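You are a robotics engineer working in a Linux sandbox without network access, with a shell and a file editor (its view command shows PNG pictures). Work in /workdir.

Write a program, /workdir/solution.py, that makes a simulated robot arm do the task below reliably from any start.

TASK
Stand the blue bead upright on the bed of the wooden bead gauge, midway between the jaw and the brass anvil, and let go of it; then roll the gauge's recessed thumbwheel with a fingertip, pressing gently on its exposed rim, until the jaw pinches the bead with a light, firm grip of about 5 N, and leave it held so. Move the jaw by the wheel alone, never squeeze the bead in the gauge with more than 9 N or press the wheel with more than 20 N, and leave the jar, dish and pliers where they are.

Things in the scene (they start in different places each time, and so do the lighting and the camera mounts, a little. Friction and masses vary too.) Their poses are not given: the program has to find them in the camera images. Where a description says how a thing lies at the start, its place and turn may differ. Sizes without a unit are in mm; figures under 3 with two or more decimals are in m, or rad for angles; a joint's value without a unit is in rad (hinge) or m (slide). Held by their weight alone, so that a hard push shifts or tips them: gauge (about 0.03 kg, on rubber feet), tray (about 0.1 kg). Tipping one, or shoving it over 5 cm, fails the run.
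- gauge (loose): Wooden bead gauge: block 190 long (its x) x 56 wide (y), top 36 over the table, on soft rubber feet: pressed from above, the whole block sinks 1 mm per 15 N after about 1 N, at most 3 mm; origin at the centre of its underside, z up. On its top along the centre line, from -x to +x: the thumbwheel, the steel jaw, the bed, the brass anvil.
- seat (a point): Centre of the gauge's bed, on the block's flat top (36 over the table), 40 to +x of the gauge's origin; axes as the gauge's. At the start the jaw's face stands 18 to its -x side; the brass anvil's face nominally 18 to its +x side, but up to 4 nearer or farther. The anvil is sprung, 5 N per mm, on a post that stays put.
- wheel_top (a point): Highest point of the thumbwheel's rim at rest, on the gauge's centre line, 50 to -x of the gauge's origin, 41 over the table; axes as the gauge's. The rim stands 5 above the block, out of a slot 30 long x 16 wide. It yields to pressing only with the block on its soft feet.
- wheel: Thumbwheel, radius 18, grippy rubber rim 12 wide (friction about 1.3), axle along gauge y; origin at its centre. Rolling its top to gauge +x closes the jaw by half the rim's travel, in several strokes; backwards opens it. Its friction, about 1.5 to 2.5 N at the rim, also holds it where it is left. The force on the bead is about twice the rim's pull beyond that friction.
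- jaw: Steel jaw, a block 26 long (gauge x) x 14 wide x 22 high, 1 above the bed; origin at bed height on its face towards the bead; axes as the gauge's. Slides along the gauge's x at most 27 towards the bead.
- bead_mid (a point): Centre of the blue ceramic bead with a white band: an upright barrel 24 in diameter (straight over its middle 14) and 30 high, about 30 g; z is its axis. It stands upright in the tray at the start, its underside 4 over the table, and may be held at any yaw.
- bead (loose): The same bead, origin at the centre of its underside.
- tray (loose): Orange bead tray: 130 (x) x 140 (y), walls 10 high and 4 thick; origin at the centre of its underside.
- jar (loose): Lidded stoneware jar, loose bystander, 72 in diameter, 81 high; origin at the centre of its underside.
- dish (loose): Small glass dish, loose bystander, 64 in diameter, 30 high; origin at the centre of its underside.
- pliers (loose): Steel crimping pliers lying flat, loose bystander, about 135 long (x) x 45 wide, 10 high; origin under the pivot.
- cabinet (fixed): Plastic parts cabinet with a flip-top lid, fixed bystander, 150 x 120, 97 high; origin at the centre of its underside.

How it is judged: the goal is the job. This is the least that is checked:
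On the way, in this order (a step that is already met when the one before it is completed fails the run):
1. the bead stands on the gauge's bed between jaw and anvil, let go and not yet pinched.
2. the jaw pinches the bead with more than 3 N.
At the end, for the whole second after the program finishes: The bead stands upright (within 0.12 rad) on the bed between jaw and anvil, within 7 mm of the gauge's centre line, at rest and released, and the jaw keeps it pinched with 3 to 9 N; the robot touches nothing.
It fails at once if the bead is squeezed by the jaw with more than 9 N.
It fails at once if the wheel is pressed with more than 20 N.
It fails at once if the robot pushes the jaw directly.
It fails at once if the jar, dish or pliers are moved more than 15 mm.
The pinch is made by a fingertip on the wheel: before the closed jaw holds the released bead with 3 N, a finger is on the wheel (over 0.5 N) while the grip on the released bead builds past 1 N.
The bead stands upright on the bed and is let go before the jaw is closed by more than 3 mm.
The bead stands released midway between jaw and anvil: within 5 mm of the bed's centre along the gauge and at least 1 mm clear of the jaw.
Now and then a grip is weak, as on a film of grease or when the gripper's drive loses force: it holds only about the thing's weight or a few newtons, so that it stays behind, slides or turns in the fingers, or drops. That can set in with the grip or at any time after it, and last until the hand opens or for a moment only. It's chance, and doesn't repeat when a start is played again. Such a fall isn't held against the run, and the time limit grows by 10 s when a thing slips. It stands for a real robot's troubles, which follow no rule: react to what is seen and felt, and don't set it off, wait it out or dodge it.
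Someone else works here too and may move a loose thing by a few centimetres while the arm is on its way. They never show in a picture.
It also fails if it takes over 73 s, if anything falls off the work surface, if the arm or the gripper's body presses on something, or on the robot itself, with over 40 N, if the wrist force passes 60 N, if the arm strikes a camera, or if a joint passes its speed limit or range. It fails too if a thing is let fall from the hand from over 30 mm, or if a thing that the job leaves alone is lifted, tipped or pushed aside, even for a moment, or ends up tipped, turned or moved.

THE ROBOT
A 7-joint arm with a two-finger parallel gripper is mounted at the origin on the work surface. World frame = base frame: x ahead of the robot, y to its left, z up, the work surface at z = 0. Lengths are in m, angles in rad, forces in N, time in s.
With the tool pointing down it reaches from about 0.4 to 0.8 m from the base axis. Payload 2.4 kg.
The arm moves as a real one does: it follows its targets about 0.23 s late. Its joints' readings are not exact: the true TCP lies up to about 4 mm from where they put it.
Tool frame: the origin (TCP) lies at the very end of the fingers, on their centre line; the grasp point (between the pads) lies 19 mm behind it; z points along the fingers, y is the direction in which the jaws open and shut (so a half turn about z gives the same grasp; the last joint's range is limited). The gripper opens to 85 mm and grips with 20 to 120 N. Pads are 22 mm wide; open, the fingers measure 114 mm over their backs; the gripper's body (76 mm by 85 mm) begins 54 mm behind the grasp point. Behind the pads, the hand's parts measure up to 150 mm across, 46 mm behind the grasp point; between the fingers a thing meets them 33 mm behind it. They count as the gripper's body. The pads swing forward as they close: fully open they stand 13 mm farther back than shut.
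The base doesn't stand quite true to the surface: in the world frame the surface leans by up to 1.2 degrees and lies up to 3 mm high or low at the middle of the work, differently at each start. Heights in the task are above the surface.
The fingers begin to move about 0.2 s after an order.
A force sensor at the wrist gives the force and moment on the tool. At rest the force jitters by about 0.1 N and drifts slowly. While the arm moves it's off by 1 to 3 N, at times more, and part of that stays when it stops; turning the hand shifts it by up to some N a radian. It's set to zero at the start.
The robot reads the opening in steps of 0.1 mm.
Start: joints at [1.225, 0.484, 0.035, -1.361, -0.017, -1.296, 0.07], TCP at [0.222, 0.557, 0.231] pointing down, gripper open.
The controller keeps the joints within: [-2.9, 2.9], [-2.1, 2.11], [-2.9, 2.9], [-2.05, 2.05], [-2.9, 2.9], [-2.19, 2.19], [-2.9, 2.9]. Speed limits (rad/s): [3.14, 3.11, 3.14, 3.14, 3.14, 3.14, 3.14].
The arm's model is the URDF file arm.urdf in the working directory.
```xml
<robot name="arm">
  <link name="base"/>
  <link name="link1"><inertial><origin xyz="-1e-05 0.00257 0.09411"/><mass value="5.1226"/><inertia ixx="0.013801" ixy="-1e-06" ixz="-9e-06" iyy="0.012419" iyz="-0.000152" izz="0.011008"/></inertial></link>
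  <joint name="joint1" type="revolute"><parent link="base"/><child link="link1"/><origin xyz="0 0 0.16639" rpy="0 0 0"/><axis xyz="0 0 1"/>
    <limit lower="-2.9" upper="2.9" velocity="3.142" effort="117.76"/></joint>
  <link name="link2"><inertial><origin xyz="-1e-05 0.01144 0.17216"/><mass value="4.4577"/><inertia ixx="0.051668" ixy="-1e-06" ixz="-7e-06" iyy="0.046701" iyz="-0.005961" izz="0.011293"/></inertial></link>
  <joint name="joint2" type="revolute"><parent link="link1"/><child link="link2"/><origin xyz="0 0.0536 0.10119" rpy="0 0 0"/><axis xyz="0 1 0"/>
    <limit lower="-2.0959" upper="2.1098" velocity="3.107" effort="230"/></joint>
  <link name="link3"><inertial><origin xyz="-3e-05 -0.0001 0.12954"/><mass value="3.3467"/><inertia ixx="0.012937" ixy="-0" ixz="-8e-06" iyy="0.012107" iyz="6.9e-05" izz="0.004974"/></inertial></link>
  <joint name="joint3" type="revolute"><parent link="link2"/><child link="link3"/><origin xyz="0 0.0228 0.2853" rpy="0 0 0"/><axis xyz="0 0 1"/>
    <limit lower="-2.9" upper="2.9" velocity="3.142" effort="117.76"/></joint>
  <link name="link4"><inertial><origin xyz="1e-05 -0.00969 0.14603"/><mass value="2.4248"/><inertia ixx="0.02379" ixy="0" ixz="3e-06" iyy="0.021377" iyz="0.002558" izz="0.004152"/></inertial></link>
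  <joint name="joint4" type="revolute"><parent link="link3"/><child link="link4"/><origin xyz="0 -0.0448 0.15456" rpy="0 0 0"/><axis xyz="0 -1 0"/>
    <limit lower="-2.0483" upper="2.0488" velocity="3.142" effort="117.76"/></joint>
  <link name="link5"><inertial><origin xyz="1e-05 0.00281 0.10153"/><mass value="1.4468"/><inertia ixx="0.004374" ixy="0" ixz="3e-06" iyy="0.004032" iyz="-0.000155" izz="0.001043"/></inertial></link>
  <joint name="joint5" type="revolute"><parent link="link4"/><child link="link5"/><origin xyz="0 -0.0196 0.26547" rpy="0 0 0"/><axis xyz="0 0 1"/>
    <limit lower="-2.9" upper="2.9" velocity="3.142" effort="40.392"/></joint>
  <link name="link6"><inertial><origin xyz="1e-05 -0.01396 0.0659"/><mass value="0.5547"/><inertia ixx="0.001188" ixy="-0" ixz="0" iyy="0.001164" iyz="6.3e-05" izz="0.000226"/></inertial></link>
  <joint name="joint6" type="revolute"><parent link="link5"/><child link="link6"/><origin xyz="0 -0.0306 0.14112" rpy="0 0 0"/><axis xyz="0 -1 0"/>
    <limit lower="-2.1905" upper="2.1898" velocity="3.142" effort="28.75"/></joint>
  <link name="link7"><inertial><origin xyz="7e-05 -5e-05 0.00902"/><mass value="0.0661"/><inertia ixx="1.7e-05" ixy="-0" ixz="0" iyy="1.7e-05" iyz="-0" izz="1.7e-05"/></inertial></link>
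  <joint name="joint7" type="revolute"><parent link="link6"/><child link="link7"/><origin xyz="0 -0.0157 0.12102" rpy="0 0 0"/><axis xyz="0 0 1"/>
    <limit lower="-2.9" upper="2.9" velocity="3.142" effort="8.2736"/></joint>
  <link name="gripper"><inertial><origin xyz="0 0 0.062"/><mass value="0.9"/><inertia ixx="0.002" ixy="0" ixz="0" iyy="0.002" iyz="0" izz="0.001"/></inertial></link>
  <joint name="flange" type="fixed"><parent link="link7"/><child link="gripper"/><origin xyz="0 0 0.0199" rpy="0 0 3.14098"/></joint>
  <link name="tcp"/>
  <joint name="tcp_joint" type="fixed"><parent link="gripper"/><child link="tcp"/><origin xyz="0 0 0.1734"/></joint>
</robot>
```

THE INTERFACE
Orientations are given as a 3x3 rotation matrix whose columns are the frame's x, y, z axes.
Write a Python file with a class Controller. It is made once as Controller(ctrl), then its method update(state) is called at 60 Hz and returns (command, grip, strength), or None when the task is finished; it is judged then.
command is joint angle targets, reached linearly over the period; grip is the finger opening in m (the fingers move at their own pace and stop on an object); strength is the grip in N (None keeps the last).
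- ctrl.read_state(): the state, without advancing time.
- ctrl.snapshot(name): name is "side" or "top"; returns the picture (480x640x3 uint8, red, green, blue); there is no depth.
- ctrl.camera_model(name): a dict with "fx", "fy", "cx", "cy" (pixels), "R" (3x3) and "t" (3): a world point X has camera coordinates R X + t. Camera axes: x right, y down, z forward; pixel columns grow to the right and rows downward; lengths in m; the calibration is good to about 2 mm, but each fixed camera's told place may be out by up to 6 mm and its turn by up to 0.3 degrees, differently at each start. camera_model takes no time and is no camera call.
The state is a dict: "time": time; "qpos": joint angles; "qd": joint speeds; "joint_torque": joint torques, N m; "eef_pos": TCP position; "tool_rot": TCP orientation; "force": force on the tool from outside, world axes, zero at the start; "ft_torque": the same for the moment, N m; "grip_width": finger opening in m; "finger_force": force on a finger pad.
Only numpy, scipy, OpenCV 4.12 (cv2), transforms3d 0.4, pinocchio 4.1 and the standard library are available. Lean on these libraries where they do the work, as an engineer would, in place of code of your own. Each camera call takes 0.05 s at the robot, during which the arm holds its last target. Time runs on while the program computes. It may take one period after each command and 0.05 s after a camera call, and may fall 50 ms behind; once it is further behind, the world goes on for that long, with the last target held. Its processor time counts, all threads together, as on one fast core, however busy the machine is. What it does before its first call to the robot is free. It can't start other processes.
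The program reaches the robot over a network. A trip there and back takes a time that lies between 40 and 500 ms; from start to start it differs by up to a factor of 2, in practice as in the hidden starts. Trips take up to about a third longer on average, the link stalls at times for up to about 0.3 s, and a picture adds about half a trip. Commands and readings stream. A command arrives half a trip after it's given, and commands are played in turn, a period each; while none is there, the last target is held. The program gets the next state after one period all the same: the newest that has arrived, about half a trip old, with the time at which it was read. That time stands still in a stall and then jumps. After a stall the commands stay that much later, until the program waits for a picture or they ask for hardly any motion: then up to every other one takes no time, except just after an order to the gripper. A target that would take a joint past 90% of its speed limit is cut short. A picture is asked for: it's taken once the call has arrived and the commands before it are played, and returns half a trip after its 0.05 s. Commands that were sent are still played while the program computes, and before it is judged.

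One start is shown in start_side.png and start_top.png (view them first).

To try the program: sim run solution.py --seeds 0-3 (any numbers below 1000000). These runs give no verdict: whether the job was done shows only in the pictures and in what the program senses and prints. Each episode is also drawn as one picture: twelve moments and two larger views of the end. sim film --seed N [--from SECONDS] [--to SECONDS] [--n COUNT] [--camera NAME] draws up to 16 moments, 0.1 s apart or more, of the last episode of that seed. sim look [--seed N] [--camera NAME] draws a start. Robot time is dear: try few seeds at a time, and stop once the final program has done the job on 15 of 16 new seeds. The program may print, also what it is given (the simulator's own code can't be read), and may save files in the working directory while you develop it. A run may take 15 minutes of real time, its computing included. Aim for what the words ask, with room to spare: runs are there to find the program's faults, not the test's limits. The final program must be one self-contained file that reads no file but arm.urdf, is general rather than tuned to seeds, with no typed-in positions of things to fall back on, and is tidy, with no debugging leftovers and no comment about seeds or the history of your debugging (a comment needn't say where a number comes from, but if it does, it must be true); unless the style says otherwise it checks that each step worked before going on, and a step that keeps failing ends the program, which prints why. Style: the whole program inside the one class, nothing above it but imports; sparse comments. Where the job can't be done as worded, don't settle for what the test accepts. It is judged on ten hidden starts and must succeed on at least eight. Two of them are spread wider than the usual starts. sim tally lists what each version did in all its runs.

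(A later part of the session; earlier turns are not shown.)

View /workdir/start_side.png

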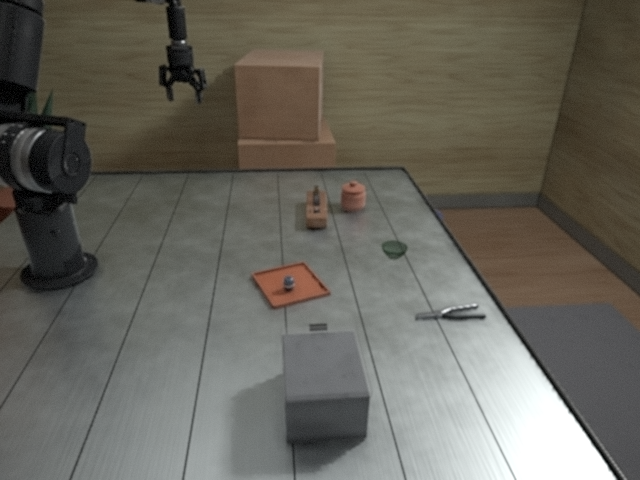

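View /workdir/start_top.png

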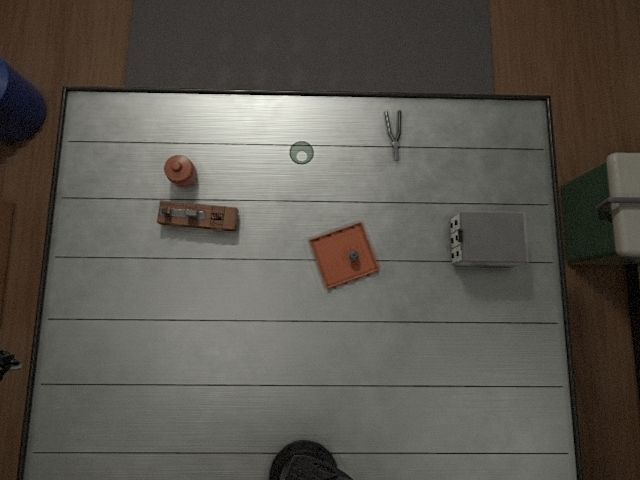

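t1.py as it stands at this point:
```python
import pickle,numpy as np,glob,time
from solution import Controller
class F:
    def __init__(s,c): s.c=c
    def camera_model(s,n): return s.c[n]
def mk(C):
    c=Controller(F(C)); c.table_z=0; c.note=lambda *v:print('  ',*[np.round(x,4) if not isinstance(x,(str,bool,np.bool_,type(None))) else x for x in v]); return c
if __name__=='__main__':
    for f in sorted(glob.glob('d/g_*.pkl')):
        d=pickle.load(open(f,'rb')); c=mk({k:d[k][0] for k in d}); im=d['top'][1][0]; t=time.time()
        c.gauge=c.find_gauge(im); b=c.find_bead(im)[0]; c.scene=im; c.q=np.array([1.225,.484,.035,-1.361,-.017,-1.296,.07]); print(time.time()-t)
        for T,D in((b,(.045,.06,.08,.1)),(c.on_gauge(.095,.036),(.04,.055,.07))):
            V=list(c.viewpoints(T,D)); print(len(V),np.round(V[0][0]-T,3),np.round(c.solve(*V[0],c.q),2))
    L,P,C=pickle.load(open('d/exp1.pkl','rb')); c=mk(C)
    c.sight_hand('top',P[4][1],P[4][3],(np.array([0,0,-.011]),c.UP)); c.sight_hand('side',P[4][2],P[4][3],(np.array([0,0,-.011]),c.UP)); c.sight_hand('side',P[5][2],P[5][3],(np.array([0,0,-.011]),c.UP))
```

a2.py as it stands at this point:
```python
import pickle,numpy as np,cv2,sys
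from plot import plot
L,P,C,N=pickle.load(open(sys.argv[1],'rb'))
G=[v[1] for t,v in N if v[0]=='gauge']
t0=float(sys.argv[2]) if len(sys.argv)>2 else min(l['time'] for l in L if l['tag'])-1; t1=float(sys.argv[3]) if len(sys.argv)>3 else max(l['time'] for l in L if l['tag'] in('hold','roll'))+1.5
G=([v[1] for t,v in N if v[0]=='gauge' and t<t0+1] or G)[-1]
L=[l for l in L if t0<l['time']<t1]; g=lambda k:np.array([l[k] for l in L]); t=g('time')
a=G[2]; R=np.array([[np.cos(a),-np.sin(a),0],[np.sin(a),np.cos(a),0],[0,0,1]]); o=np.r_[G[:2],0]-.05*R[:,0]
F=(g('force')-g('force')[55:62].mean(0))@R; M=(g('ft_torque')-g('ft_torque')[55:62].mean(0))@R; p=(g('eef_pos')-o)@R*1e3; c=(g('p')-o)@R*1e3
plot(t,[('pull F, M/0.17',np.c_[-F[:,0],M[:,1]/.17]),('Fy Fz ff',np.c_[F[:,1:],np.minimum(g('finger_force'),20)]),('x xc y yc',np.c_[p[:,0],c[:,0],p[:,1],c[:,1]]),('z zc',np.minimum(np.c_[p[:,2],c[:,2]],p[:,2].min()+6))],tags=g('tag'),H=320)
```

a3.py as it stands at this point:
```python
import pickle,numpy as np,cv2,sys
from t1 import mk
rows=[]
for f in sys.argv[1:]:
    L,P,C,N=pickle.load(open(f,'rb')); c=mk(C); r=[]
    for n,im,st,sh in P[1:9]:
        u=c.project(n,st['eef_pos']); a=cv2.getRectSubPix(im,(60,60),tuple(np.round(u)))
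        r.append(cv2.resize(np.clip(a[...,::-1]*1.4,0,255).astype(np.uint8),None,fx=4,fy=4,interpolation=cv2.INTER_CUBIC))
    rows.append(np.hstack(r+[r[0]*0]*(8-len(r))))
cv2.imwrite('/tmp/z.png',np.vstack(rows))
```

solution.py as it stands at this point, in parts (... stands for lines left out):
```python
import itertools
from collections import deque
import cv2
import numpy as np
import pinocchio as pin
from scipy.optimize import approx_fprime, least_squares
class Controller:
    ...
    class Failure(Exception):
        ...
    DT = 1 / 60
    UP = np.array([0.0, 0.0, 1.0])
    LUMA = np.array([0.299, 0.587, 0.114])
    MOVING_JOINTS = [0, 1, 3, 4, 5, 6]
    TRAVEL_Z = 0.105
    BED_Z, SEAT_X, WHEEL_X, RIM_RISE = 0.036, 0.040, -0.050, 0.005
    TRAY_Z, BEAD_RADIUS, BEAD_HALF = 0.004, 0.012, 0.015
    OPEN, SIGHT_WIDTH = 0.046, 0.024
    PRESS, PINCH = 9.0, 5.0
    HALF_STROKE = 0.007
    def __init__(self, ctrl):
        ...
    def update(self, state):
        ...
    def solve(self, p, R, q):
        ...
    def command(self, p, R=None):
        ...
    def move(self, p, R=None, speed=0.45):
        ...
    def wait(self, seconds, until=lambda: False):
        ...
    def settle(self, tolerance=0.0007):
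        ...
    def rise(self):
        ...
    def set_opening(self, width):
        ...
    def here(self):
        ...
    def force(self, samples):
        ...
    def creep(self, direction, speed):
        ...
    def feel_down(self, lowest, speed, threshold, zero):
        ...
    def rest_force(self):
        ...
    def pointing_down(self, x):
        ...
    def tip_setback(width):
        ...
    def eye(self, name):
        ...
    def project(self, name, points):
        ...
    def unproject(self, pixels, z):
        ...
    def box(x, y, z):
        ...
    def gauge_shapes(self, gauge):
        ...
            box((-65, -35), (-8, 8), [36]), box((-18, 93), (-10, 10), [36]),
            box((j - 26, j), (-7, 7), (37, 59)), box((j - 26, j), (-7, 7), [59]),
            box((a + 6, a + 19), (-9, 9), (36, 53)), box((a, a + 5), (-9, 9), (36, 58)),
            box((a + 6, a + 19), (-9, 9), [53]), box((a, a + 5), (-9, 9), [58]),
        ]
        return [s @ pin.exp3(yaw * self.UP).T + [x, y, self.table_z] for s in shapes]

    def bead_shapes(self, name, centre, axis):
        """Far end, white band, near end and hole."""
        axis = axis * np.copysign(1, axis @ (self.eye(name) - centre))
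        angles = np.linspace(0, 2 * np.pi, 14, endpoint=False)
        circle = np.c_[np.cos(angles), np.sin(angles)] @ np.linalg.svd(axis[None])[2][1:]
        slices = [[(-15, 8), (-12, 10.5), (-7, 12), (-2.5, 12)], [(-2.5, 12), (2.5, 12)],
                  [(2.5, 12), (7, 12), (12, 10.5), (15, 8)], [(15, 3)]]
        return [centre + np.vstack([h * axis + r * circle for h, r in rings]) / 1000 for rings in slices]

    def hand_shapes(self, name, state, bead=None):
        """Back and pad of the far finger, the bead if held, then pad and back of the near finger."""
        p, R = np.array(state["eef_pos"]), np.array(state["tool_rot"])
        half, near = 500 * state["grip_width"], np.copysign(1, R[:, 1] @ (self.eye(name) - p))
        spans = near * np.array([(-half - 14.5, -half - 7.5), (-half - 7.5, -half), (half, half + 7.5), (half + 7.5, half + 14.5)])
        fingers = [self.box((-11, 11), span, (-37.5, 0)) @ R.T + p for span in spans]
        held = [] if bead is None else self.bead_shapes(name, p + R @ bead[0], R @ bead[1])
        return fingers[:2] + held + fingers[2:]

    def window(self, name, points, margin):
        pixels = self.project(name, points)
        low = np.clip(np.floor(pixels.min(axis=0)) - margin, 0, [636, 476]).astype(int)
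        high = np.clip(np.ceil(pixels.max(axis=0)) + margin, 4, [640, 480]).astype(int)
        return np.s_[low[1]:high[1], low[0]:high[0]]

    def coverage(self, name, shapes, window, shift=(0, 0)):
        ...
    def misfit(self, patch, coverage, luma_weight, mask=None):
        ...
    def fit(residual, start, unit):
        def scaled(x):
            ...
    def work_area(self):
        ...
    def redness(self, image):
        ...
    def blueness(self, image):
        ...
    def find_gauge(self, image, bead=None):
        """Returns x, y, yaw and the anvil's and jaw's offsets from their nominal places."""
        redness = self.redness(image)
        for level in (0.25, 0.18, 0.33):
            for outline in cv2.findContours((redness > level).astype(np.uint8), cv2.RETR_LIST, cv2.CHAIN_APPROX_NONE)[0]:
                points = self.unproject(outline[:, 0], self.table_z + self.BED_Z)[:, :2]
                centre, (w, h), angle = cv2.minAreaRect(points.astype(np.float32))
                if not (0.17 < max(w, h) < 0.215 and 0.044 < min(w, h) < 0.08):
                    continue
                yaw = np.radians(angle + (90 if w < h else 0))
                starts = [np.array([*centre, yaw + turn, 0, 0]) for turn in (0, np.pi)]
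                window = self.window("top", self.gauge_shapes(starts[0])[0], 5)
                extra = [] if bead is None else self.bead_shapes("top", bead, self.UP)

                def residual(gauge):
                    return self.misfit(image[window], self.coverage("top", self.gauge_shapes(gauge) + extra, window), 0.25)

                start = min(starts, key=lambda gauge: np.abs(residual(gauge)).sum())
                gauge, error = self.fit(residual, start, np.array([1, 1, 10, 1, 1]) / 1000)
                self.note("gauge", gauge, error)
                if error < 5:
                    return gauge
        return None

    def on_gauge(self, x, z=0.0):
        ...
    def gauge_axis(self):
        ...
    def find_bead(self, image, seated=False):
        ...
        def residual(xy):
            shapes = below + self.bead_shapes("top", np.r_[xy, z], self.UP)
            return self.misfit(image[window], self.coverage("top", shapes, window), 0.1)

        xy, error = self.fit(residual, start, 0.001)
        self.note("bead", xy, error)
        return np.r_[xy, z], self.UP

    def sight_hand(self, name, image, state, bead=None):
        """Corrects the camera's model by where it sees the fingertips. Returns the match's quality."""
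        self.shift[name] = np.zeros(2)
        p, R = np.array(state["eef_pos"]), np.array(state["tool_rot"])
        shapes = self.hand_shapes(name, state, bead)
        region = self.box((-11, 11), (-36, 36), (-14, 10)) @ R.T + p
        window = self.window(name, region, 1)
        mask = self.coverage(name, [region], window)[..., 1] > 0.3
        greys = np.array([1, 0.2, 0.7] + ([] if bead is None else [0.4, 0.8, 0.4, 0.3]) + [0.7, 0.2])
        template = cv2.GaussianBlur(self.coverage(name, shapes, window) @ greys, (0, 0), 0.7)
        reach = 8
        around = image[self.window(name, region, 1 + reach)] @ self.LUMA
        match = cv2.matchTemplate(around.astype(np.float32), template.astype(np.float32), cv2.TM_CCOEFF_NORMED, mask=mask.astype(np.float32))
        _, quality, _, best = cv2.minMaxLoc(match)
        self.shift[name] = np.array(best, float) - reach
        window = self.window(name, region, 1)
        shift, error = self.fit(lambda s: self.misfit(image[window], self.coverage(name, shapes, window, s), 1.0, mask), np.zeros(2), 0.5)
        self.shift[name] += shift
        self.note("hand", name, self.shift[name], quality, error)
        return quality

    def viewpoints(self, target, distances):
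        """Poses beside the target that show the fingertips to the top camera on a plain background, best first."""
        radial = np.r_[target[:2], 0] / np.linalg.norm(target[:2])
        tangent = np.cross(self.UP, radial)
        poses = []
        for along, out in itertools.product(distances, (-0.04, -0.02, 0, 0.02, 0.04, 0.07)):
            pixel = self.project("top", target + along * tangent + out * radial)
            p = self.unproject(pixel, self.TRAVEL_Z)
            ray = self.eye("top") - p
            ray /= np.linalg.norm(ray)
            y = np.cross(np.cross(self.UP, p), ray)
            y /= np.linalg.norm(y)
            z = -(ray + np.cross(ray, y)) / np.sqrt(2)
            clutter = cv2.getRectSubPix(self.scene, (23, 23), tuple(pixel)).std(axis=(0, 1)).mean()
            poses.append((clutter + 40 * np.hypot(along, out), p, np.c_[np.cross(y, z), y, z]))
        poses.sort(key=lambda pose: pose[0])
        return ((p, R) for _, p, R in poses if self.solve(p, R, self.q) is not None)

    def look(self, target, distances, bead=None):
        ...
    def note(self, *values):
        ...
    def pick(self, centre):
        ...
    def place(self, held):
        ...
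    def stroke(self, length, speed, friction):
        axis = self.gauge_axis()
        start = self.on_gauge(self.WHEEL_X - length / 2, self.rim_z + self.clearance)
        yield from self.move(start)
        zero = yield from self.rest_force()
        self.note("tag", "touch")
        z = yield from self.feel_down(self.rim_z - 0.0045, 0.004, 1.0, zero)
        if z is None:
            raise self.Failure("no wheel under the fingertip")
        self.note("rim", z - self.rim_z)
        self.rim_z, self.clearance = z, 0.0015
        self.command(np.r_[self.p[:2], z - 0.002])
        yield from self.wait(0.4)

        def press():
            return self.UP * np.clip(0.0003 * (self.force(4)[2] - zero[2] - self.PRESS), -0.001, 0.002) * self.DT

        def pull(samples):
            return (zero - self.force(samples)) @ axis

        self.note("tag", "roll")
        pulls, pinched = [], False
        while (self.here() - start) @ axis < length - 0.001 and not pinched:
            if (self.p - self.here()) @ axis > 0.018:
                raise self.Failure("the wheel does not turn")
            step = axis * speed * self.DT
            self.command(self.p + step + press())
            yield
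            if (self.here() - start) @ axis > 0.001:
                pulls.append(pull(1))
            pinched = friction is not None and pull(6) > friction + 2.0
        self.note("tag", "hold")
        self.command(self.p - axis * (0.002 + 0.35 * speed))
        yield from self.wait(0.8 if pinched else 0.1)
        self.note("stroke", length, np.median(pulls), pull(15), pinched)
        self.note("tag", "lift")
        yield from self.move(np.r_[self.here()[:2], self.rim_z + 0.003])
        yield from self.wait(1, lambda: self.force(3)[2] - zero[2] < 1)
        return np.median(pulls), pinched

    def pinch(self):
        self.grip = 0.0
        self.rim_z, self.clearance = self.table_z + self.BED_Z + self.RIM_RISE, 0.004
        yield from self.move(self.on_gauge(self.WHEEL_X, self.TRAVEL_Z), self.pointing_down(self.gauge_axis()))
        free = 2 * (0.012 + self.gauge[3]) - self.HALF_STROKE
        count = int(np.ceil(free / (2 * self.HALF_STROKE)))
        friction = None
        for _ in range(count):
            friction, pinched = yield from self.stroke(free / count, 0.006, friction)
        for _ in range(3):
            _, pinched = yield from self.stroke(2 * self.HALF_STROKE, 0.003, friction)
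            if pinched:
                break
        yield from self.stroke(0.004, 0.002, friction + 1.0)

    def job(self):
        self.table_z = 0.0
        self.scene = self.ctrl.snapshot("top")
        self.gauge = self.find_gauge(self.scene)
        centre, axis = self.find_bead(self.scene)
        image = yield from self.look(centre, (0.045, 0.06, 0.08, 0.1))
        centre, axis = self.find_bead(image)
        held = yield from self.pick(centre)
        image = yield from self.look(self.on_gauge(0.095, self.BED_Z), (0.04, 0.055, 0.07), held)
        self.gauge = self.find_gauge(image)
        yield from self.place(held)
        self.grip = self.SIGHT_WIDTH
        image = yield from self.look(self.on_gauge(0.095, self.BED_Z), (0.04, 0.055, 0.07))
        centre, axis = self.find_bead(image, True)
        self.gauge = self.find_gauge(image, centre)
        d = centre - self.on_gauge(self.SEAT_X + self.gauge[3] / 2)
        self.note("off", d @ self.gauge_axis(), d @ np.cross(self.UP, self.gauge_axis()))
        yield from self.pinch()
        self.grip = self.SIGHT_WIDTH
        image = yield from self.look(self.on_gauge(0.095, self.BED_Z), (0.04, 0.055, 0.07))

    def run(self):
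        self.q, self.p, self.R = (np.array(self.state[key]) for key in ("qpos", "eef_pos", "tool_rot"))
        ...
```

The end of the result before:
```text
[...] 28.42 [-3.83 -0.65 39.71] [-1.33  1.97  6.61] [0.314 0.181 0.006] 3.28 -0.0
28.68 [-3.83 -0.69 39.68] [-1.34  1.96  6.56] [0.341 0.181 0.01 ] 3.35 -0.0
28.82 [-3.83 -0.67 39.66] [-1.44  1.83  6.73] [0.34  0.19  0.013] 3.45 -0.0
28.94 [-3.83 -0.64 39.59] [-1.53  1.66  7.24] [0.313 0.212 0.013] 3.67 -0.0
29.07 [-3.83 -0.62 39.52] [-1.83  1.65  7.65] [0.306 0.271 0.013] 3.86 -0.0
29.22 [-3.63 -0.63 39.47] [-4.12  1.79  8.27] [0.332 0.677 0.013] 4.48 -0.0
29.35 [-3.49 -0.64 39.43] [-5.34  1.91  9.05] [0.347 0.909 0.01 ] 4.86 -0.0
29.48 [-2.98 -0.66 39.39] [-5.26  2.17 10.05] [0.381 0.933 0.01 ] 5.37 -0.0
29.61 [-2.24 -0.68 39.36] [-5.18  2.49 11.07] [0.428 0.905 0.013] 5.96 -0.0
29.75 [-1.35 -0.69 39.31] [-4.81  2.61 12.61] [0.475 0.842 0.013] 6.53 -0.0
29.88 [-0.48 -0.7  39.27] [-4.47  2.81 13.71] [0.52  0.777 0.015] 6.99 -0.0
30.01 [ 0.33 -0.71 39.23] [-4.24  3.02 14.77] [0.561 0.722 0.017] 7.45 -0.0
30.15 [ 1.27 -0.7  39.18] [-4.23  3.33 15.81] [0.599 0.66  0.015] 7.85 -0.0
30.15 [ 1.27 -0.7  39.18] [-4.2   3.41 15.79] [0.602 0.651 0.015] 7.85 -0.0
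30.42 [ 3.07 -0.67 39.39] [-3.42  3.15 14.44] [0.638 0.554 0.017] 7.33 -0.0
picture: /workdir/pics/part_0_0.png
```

```bash
cd /workdir; cat > a5.py <<'E'
import pickle,numpy as np,cv2,sys
from t1 import mk
L,P,C,N=pickle.load(open(sys.argv[1],'rb')); c=mk(C); r=[]; Z=14
for n,im,st,sh in [P[k] for k in (1,3,6,2,4,5)]:
    held=(np.array([0,0,-.010]),c.UP) if st['finger_force']>5 else None
    c.sight_hand(n,im,st,held)
    u=np.round(c.project(n,st['eef_pos'])); a=cv2.getRectSubPix(im,(45,45),tuple(u))
    a=cv2.resize((255*(a[...,::-1]/255)**.6).astype(np.uint8),None,fx=Z,fy=Z,interpolation=cv2.INTER_CUBIC)
    for s in c.hand_shapes(n,st,held):
        h=cv2.convexHull(((c.project(n,s)-u+22.5)*Z).astype(np.int32)); cv2.polylines(a,[h],True,(0,255,0),1)
    r.append(a)
cv2.imwrite('/tmp/z.png',np.vstack([np.hstack(r[:3]),np.hstack(r[3:])]))
E
python3 a5.py d/r_29100.pkl
```

View /tmp/z.png

View /workdir/pics/part_0_0.png

```text
   hand top [-1.6197  0.0126] 0.803 7.9151
   hand top [-0.9901 -0.1221] 0.8556 11.0676
   hand top [-1.5924 -0.2679] 0.8322 11.9412
   hand side [-5.6887  3.415 ] 0.3059 4.0726
   hand side [-0.7584  1.5873] 0.5122 12.8799
   hand side [-3.2153  0.2594] 0.724 9.6148
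```

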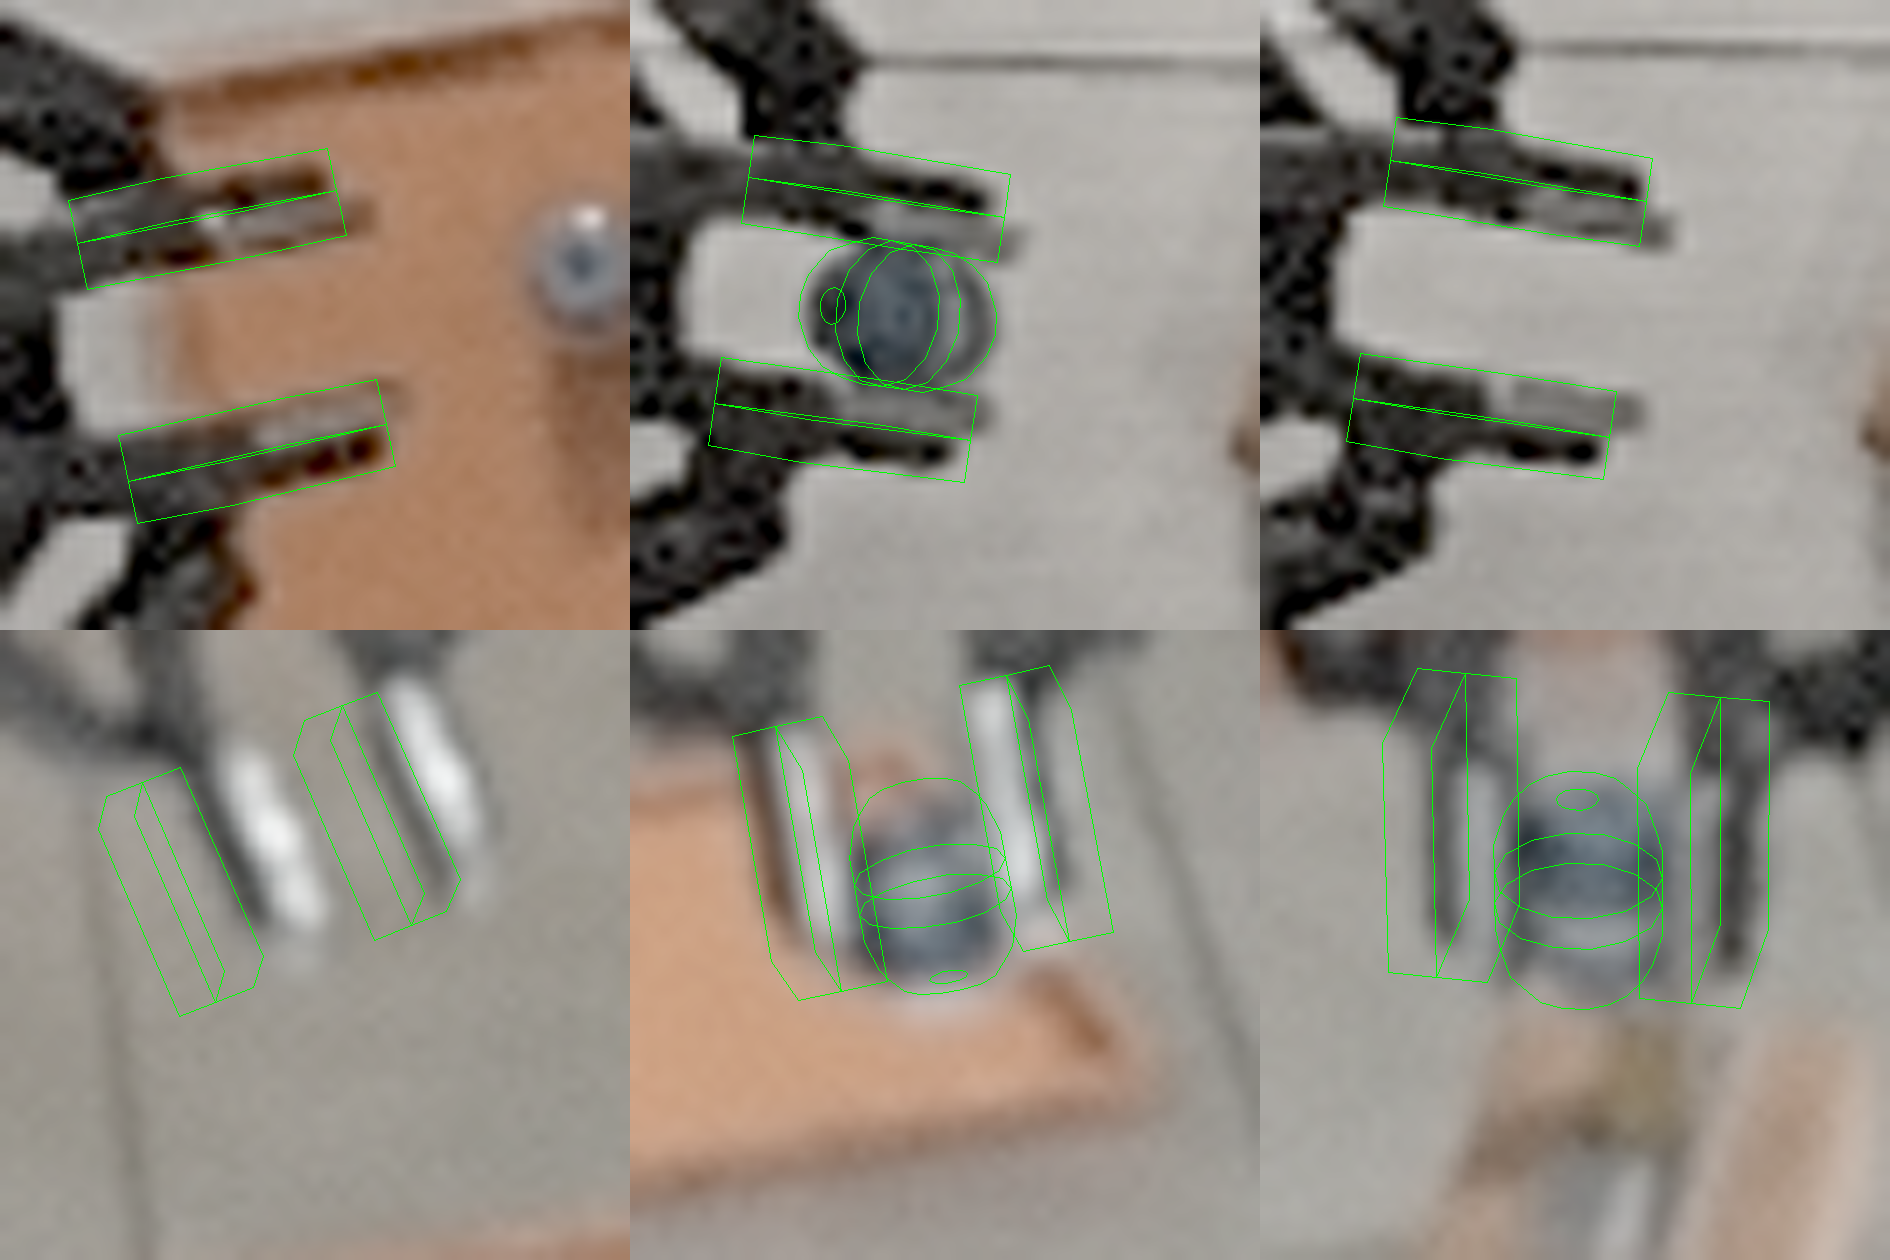

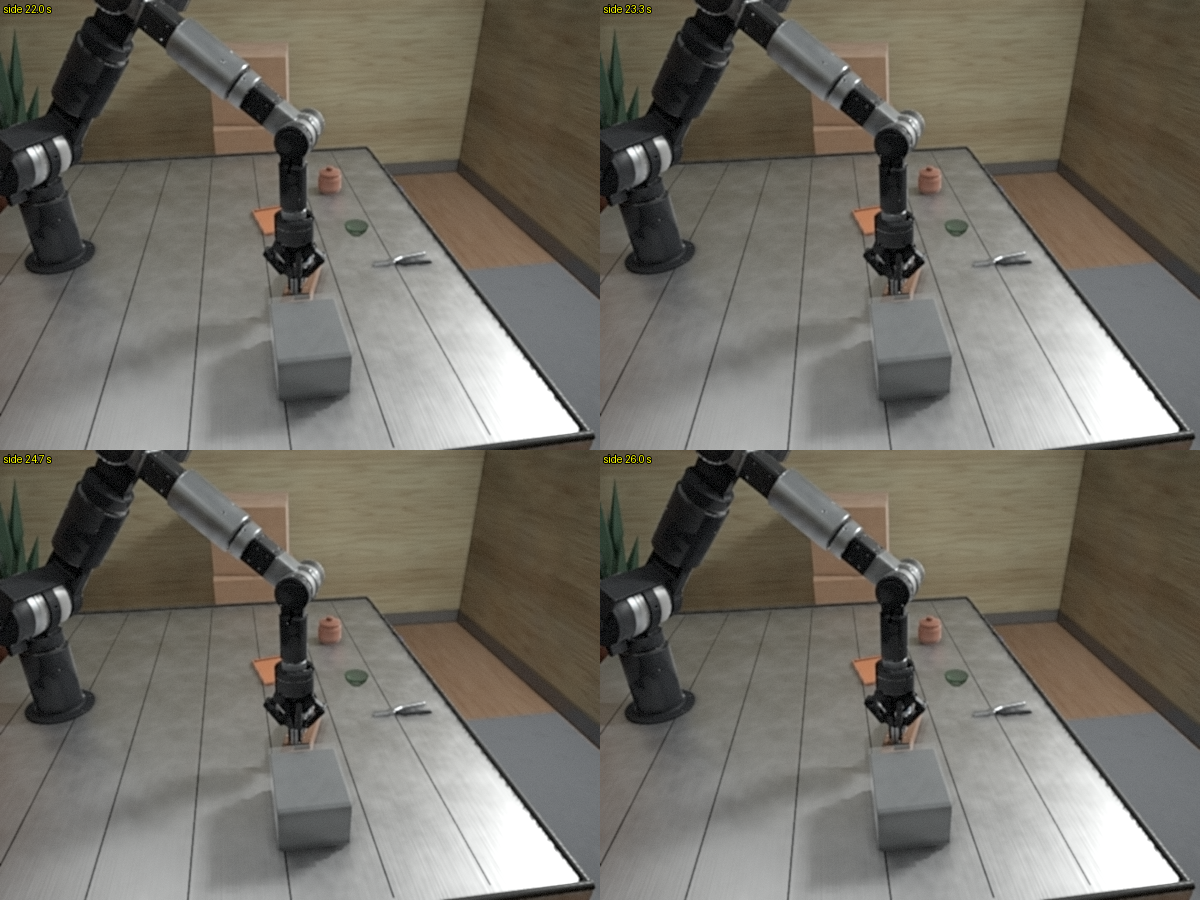

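```bash
cd /workdir; cat > a6.py <<'E'
import pickle,numpy as np,cv2,sys
from t1 import mk
from scipy.optimize import least_squares,approx_fprime
L,P,C,N=pickle.load(open('d/r_29100.pkl','rb')); c=mk(C)
def shapes(st,d,held):
    p,R=st['eef_pos'],st['tool_rot']; h=500*st['grip_width']+d[0]; o=[]
    for s in(-1,1): o+=[c.box((-8,8),(s*(h+d[1]),s*(h+d[2])),(-37.5,-d[3]))@R.T+p, c.box((-11,11),(s*h,s*(h+d[1])),(-37.5,0))@R.T+p]
    return o[:2]+([] if held is None else c.bead_shapes('top',p+R@held,R@c.UP))+o[2:][::-1]
S=[]
for k in(1,3,6):
    n,im,st,sh=P[k]; c.shift['top']=np.array([0.3,0.]); reg=c.box((11,11.1),(-36,36),(-22,8))@st['tool_rot'].T+st['eef_pos']
    if (c.eye('top')-st['eef_pos'])@st['tool_rot'][:,0]<0: reg=c.box((-11,-11.1),(-36,36),(-22,8))@st['tool_rot'].T+st['eef_pos']; print('neg')
    w=c.window('top',reg,1); S.append((im[w],w,c.coverage('top',[reg],w)[...,1]>.3,st,k==3))
def f(x):
    return np.concatenate([c.misfit(a,c.coverage('top',shapes(st,x[6:],np.array([x[10],0,-10])/1e3 if h else None),w,x[2*i:2*i+2]),1,m) for i,(a,w,m,st,h) in enumerate(S)])
r=least_squares(f,np.r_[np.zeros(6),0,7,12,4,4],jac=lambda x:approx_fprime(x,f,.05),loss='soft_l1',f_scale=3); print(np.round(r.x,2),np.std(r.fun),[s[3]['grip_width'] for s in S])
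E
python3 a6.py
```

```text
neg
neg
neg
[ 0.29 -0.25  0.11  0.23  0.34  0.15 -0.16  7.49 12.74  6.11  4.16] 5.5162195770282905 [0.02405, 0.021969999999999996, 0.02405]
```

```bash
cd /workdir; python3 - <<'E'
s=open('solution.py').read()
a=s.index('    def hand_shapes'); b=s.index('    def window')
s=s[:a]+'''    def hand_shapes(self, state, bead=None):
        """The fingers' backs, the bead if it is held, and the pads."""
        p, R = np.array(state["eef_pos"]), np.array(state["tool_rot"])
        inner = 500 * state["grip_width"]
        backs = [self.box((-8, 8), (side * (inner + 7.3), side * (inner + 12.6)), (-37.5, -6)) for side in (-1, 1)]
        pads = [self.box((-11, 11), (side * inner, side * (inner + 7.3)), (-37.5, 0)) for side in (-1, 1)]
        held = [] if bead is None else self.bead_shapes(p + R @ bead[0], R @ bead[1])
        return [s @ R.T + p for s in backs] + held + [s @ R.T + p for s in pads]

'''+s[b:]
s=s.replace('def bead_shapes(self, name, centre','def bead_shapes(self, centre').replace('axis @ (self.eye(name) - centre)','axis @ (self.eye("top") - centre)').replace('bead_shapes("top", ','bead_shapes(')
a=s.index('    def sight_hand'); b=s.index('    def viewpoints')
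s=s[:a]+'''    def sight_hand(self, name, image, state, bead=None):
        """Corrects the camera's model by where it sees the fingertips. Returns the match's quality."""
        self.shift[name] = np.zeros(2)
        p, R = np.array(state["eef_pos"]), np.array(state["tool_rot"])
        region = self.box([-11], (-36, 36), (-22, 8)) @ R.T + p
        window = self.window(name, region, 1)
        mask = self.coverage(name, [region], window)[..., 1] > 0.3
        greys = np.array([1, 0.1, 0.1] + ([] if bead is None else [0.3, 0.5, 0.3, 0.3]) + [0.5, 0.5])
        template = cv2.GaussianBlur(self.coverage(name, self.hand_shapes(state, bead), window) @ greys, (0, 0), 0.7)
        reach = 8
        around = image[self.window(name, region, 1 + reach)] @ self.LUMA
        match = cv2.matchTemplate(around.astype(np.float32), template.astype(np.float32), cv2.TM_CCOEFF_NORMED, mask=mask.astype(np.float32))
        _, quality, _, best = cv2.minMaxLoc(match)
        self.shift[name] = np.array(best, float) - reach
        window = self.window(name, region, 1)

        def residual(x):
            held = None if bead is None else (bead[0] + [x[2], 0, 0], bead[1])
            return self.misfit(image[window], self.coverage(name, self.hand_shapes(state, held), window, x[:2]), 1.0, mask)

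        x, error = self.fit(residual, np.zeros(3), np.array([0.5, 0.5, 0.001]))
        self.shift[name] += x[:2]
        self.note("hand", name, self.shift[name], x[2], quality, error)
        return quality

'''+s[b:]
s=s.replace('''        count = int(np.ceil(free / (2 * self.HALF_STROKE)))
''','''        count, free = 1, 0.018
''').replace('free / count, 0.006','free / count, 0.004').replace('pinched = friction is not None and pull(6) > friction + 2.0','pinched = pull(6) > (6.5 if friction is None else friction + 2.0)')
s=s.replace('''        for _ in range(3):
            _, pinched = yield from self.stroke(2 * self.HALF_STROKE, 0.003, friction)
            if pinched:
                break
        yield from self.stroke(0.004, 0.002, friction + 1.0)
''','''        for _ in range(3):
            _, pinched = yield from self.stroke(0.008, 0.002, 3.5)
            if pinched:
                break
        yield from self.stroke(0.004, 0.002, 4.0)
''').replace('np.r_[self.here()[:2], self.rim_z + 0.003]','np.r_[self.here()[:2], self.rim_z + 0.004]')
s=s.replace('''        image = yield from self.look(self.on_gauge(0.095, self.BED_Z), (0.04, 0.055, 0.07))

''','''        image = yield from self.look(self.on_gauge(0.095, self.BED_Z), (0.04, 0.055, 0.07))
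        centre, axis = self.find_bead(image, True)
        self.gauge[4] = 0.012 + self.gauge[3]

''')
open('solution.py','w').write(s)
E
cat solution.py wrap.txt > dev.py; sim run dev.py --seeds 4 | tee /tmp/o; python3 a2.py $(grep -o 'd/r_.*pkl' /tmp/o | tail -1)
```

View /tmp/p.png

```text
seed 4: ran (50.53 s, 0.83 s of it while the program computed)
  peaks (forces smoothed over 0.04 s; joint_speed as a share of its limit): {'wrist_N': 12.39, 'joint_speed': 0.45}
  printed:
    numpy/_core/fromnumeric.py:3860: RuntimeWarning: Mean of empty slice.
      return _methods._mean(a, axis=axis, dtype=dtype,
    numpy/_core/_methods.py:144: RuntimeWarning: invalid value encountered in scalar divide
      ret = ret.dtype.type(ret / rcount)
    0.0 gauge [ 5.3520e-01 -5.5400e-02  1.2733e+00 -1.0000e-04 -4.0000e-04] 2.7682
    0.0 blue 0.3328
    0.0 bead [0.5858 0.2701] 0.998
    2.5 hand top [1.0737 1.2911] 0.0 0.927 4.3084
    2.5 blue 0.3284
    2.5 bead [0.5893 0.2729] 1.0443
    7.9 grasp 0.0058 0.0221
    10.1 hand top [0.1932 2.1532] -0.0024 0.9019 7.5592
    10.1 gauge [ 5.4020e-01 -5.4900e-02  1.2738e+00 -2.0000e-04 -6.0000e-04] 2.8527
    15.0 bed 0.0016 [ 0.5519 -0.0168  0.0439]
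    17.6 hand top [0.4418 2.2335] 0.0 0.9459 5.011
    17.6 blue 0.2969
    17.6 bead [ 0.5514 -0.0164] 1.4265
    17.6 gauge [ 5.3990e-01 -5.4200e-02  1.2763e+00 -4.0000e-04  4.0000e-04] 2.877
    17.6 off -0.0002 0.0
    21.6 rim 0.0007
    27.3 stroke 0.018 2.938 2.2126 False
    29.3 rim 0.0001
    34.9 stroke 0.008 2.9308 3.341 False
    36.9 rim 0.0001
    40.9 stroke 0.008 5.1435 2.5665 True
    42.9 rim -0.0
    46.1 stroke 0.004 nan 3.012 True
    48.6 hand top [0.522  2.2351] 0.0 0.9497 4.6729
    48.6 blue 0.2922
    48.6 bead [ 0.554  -0.0085] 1.6038
    d/r_25657.pkl
seed 4 drawn, picture: /workdir/pics/film_12_4.png
1 run
```

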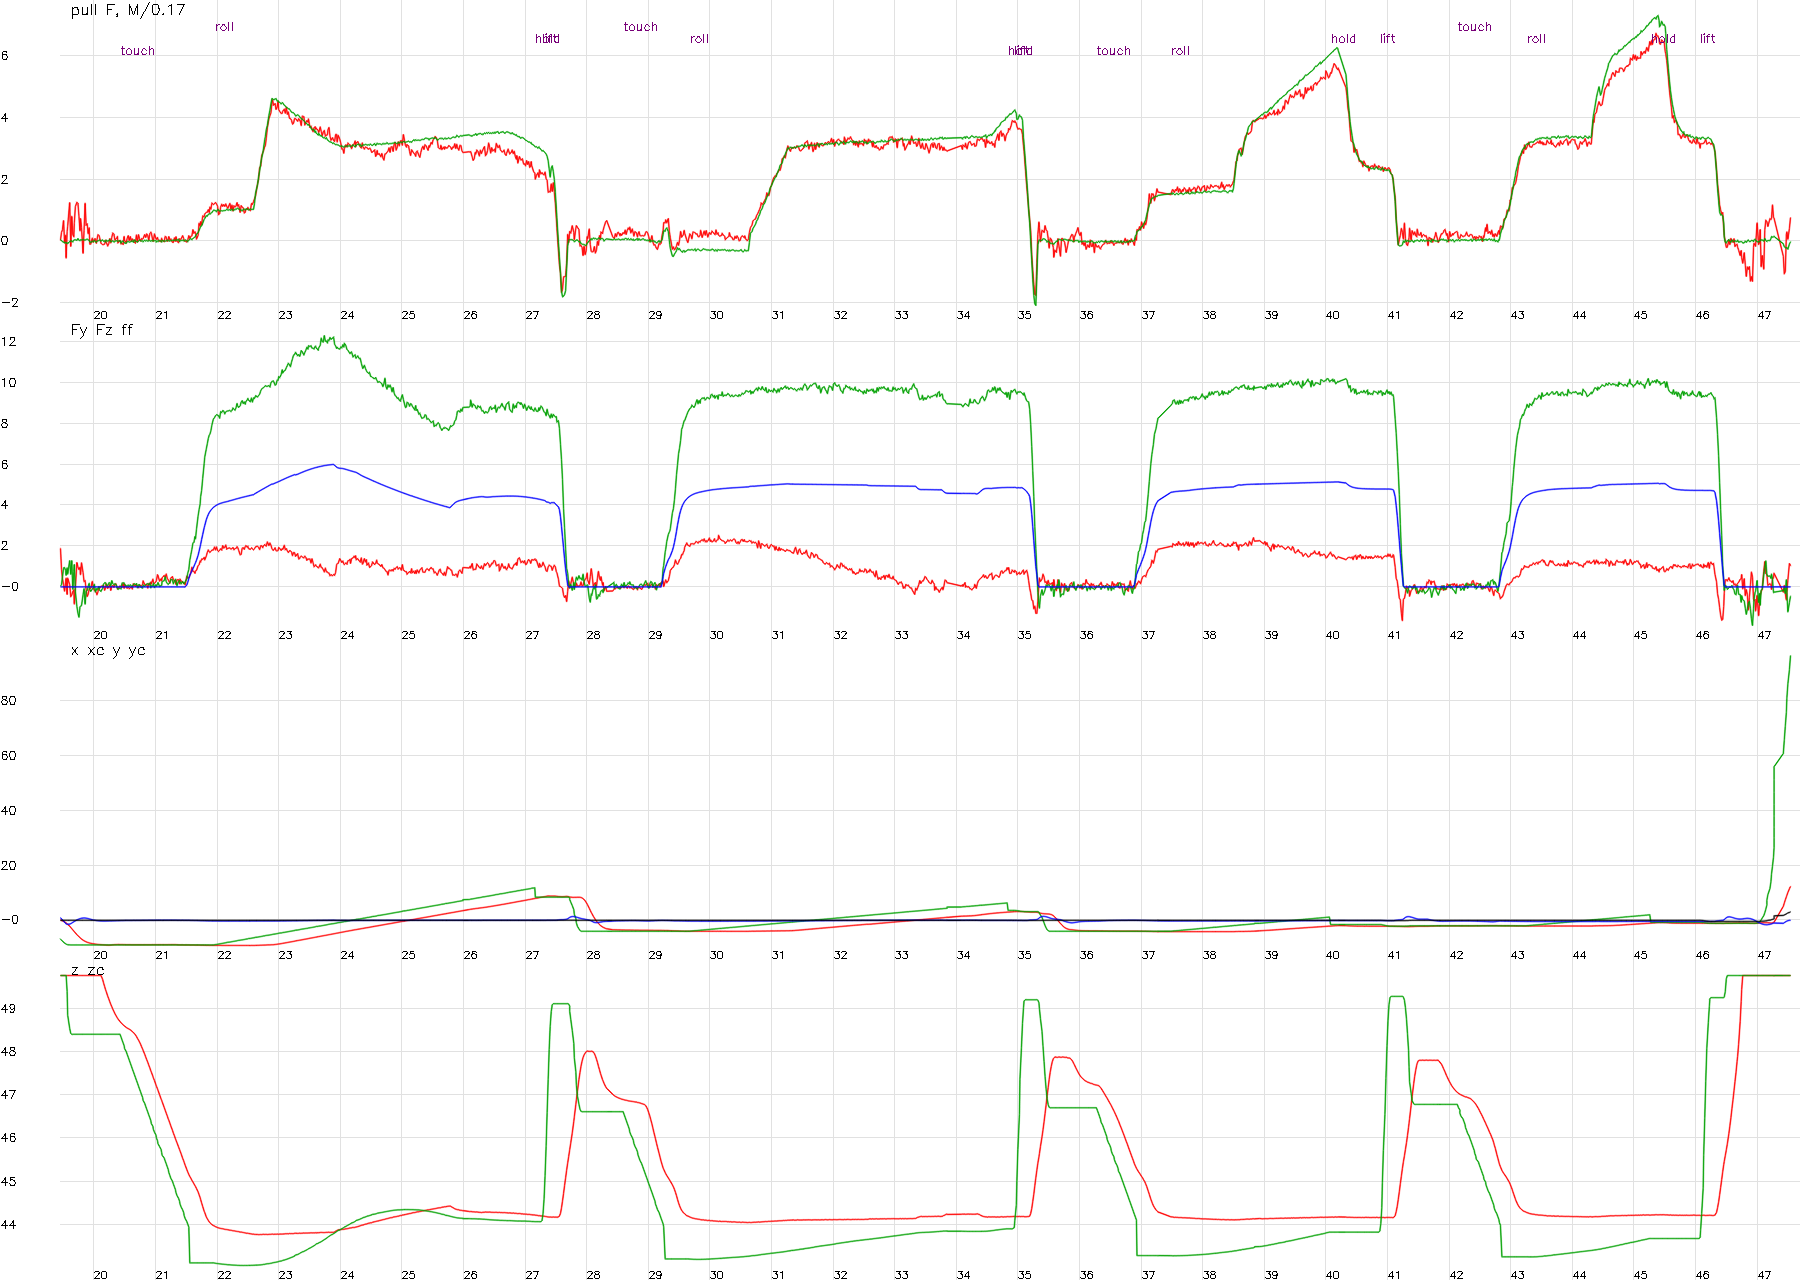

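```bash
cd /workdir; cat > a7.py <<'E'
import pickle,numpy as np,sys,cv2
def strokes(f):
    L,P,C,N=pickle.load(open(f,'rb')); tag=[l['tag'] for l in L]; out=[]
    for i in range(1,len(L)):
        if tag[i]=='touch' and tag[i-1]!='touch':
            j=i
            while j<len(L) and tag[j]!='lift': j+=1
            S=L[i:j+30]; G=[v[1] for t,v in N if v[0]=='gauge' and t<L[i]['time']][-1]
            g=lambda k:np.array([l[k] for l in S]); a=G[2]; R=np.array([[np.cos(a),-np.sin(a),0],[np.sin(a),np.cos(a),0],[0,0,1]]); o=np.r_[G[:2],0]-.05*R[:,0]
            out.append(((g('eef_pos')-o)@R*1e3,(g('force')-g('force')[:15].mean(0))@R,(g('ft_torque')-g('ft_torque')[:15].mean(0))@R,g('finger_force'),g('tag')))
    return out
if __name__=='__main__':
    ims=[]
    for f in sys.argv[1:]:
        W,H=(1400,800) if len(sys.argv)==2 else (640,420); im=np.full((H,W,3),255,np.uint8); X=lambda x:(x+10)/20*W; Y=lambda y:H-(y+2)/10*H
        for x in range(-10,10): cv2.line(im,(int(X(x)),0),(int(X(x)),H),(225,)*3); cv2.putText(im,str(x),(int(X(x)),H-3),0,.35,0)
        for y in range(-2,8): cv2.line(im,(0,int(Y(y))),(W,int(Y(y))),(225,)*3); cv2.putText(im,str(y),(0,int(Y(y))),0,.4,0)
        cv2.putText(im,f,(30,15),0,.5,0)
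        for k,(p,F,M,ff,tag) in enumerate(strokes(f)):
            m=F[:,2]>.5; col=[(0,0,255),(0,160,0),(255,0,0),(0,0,0),(200,0,200),(0,160,200),(200,160,0)][k%7]
            pull=(M[:,1]-F[:,2]*p[:,0]/1e3)/.1734
            cv2.polylines(im,[np.c_[X(p[m,0]),Y(pull[m])].astype(np.int32)],False,col,1,cv2.LINE_AA)
            for a,b in zip(p[m,0],-F[m,0]): cv2.circle(im,(int(X(a)),int(Y(b))),1,col,-1)
        ims.append(im)
    while len(ims)>3 and len(ims)%3: ims.append(ims[0]*0)
    cv2.imwrite('/tmp/p.png',np.vstack([np.hstack(ims[i:i+3]) for i in range(0,len(ims),3)]))
E
python3 a7.py d/r_25657.pkl; python3 - <<'E'
from a7 import *
S=strokes('d/r_25657.pkl'); p,F,M,ff,tag=[np.concatenate([s[i] for s in S]) for i in range(5)]
k=(F[:,2]>3)&(abs(p[:,0])<5); A=np.c_[-F[:,0],F[:,2],F[:,2]*p[:,0]/1e3]; print(np.linalg.lstsq(A[k],M[k,1],rcond=None)[0])
E
python3 a3.py d/r_25657.pkl
```

View /tmp/p.png

```text
[1.89930828e-01 2.56063629e-04 1.28005696e+00]
```

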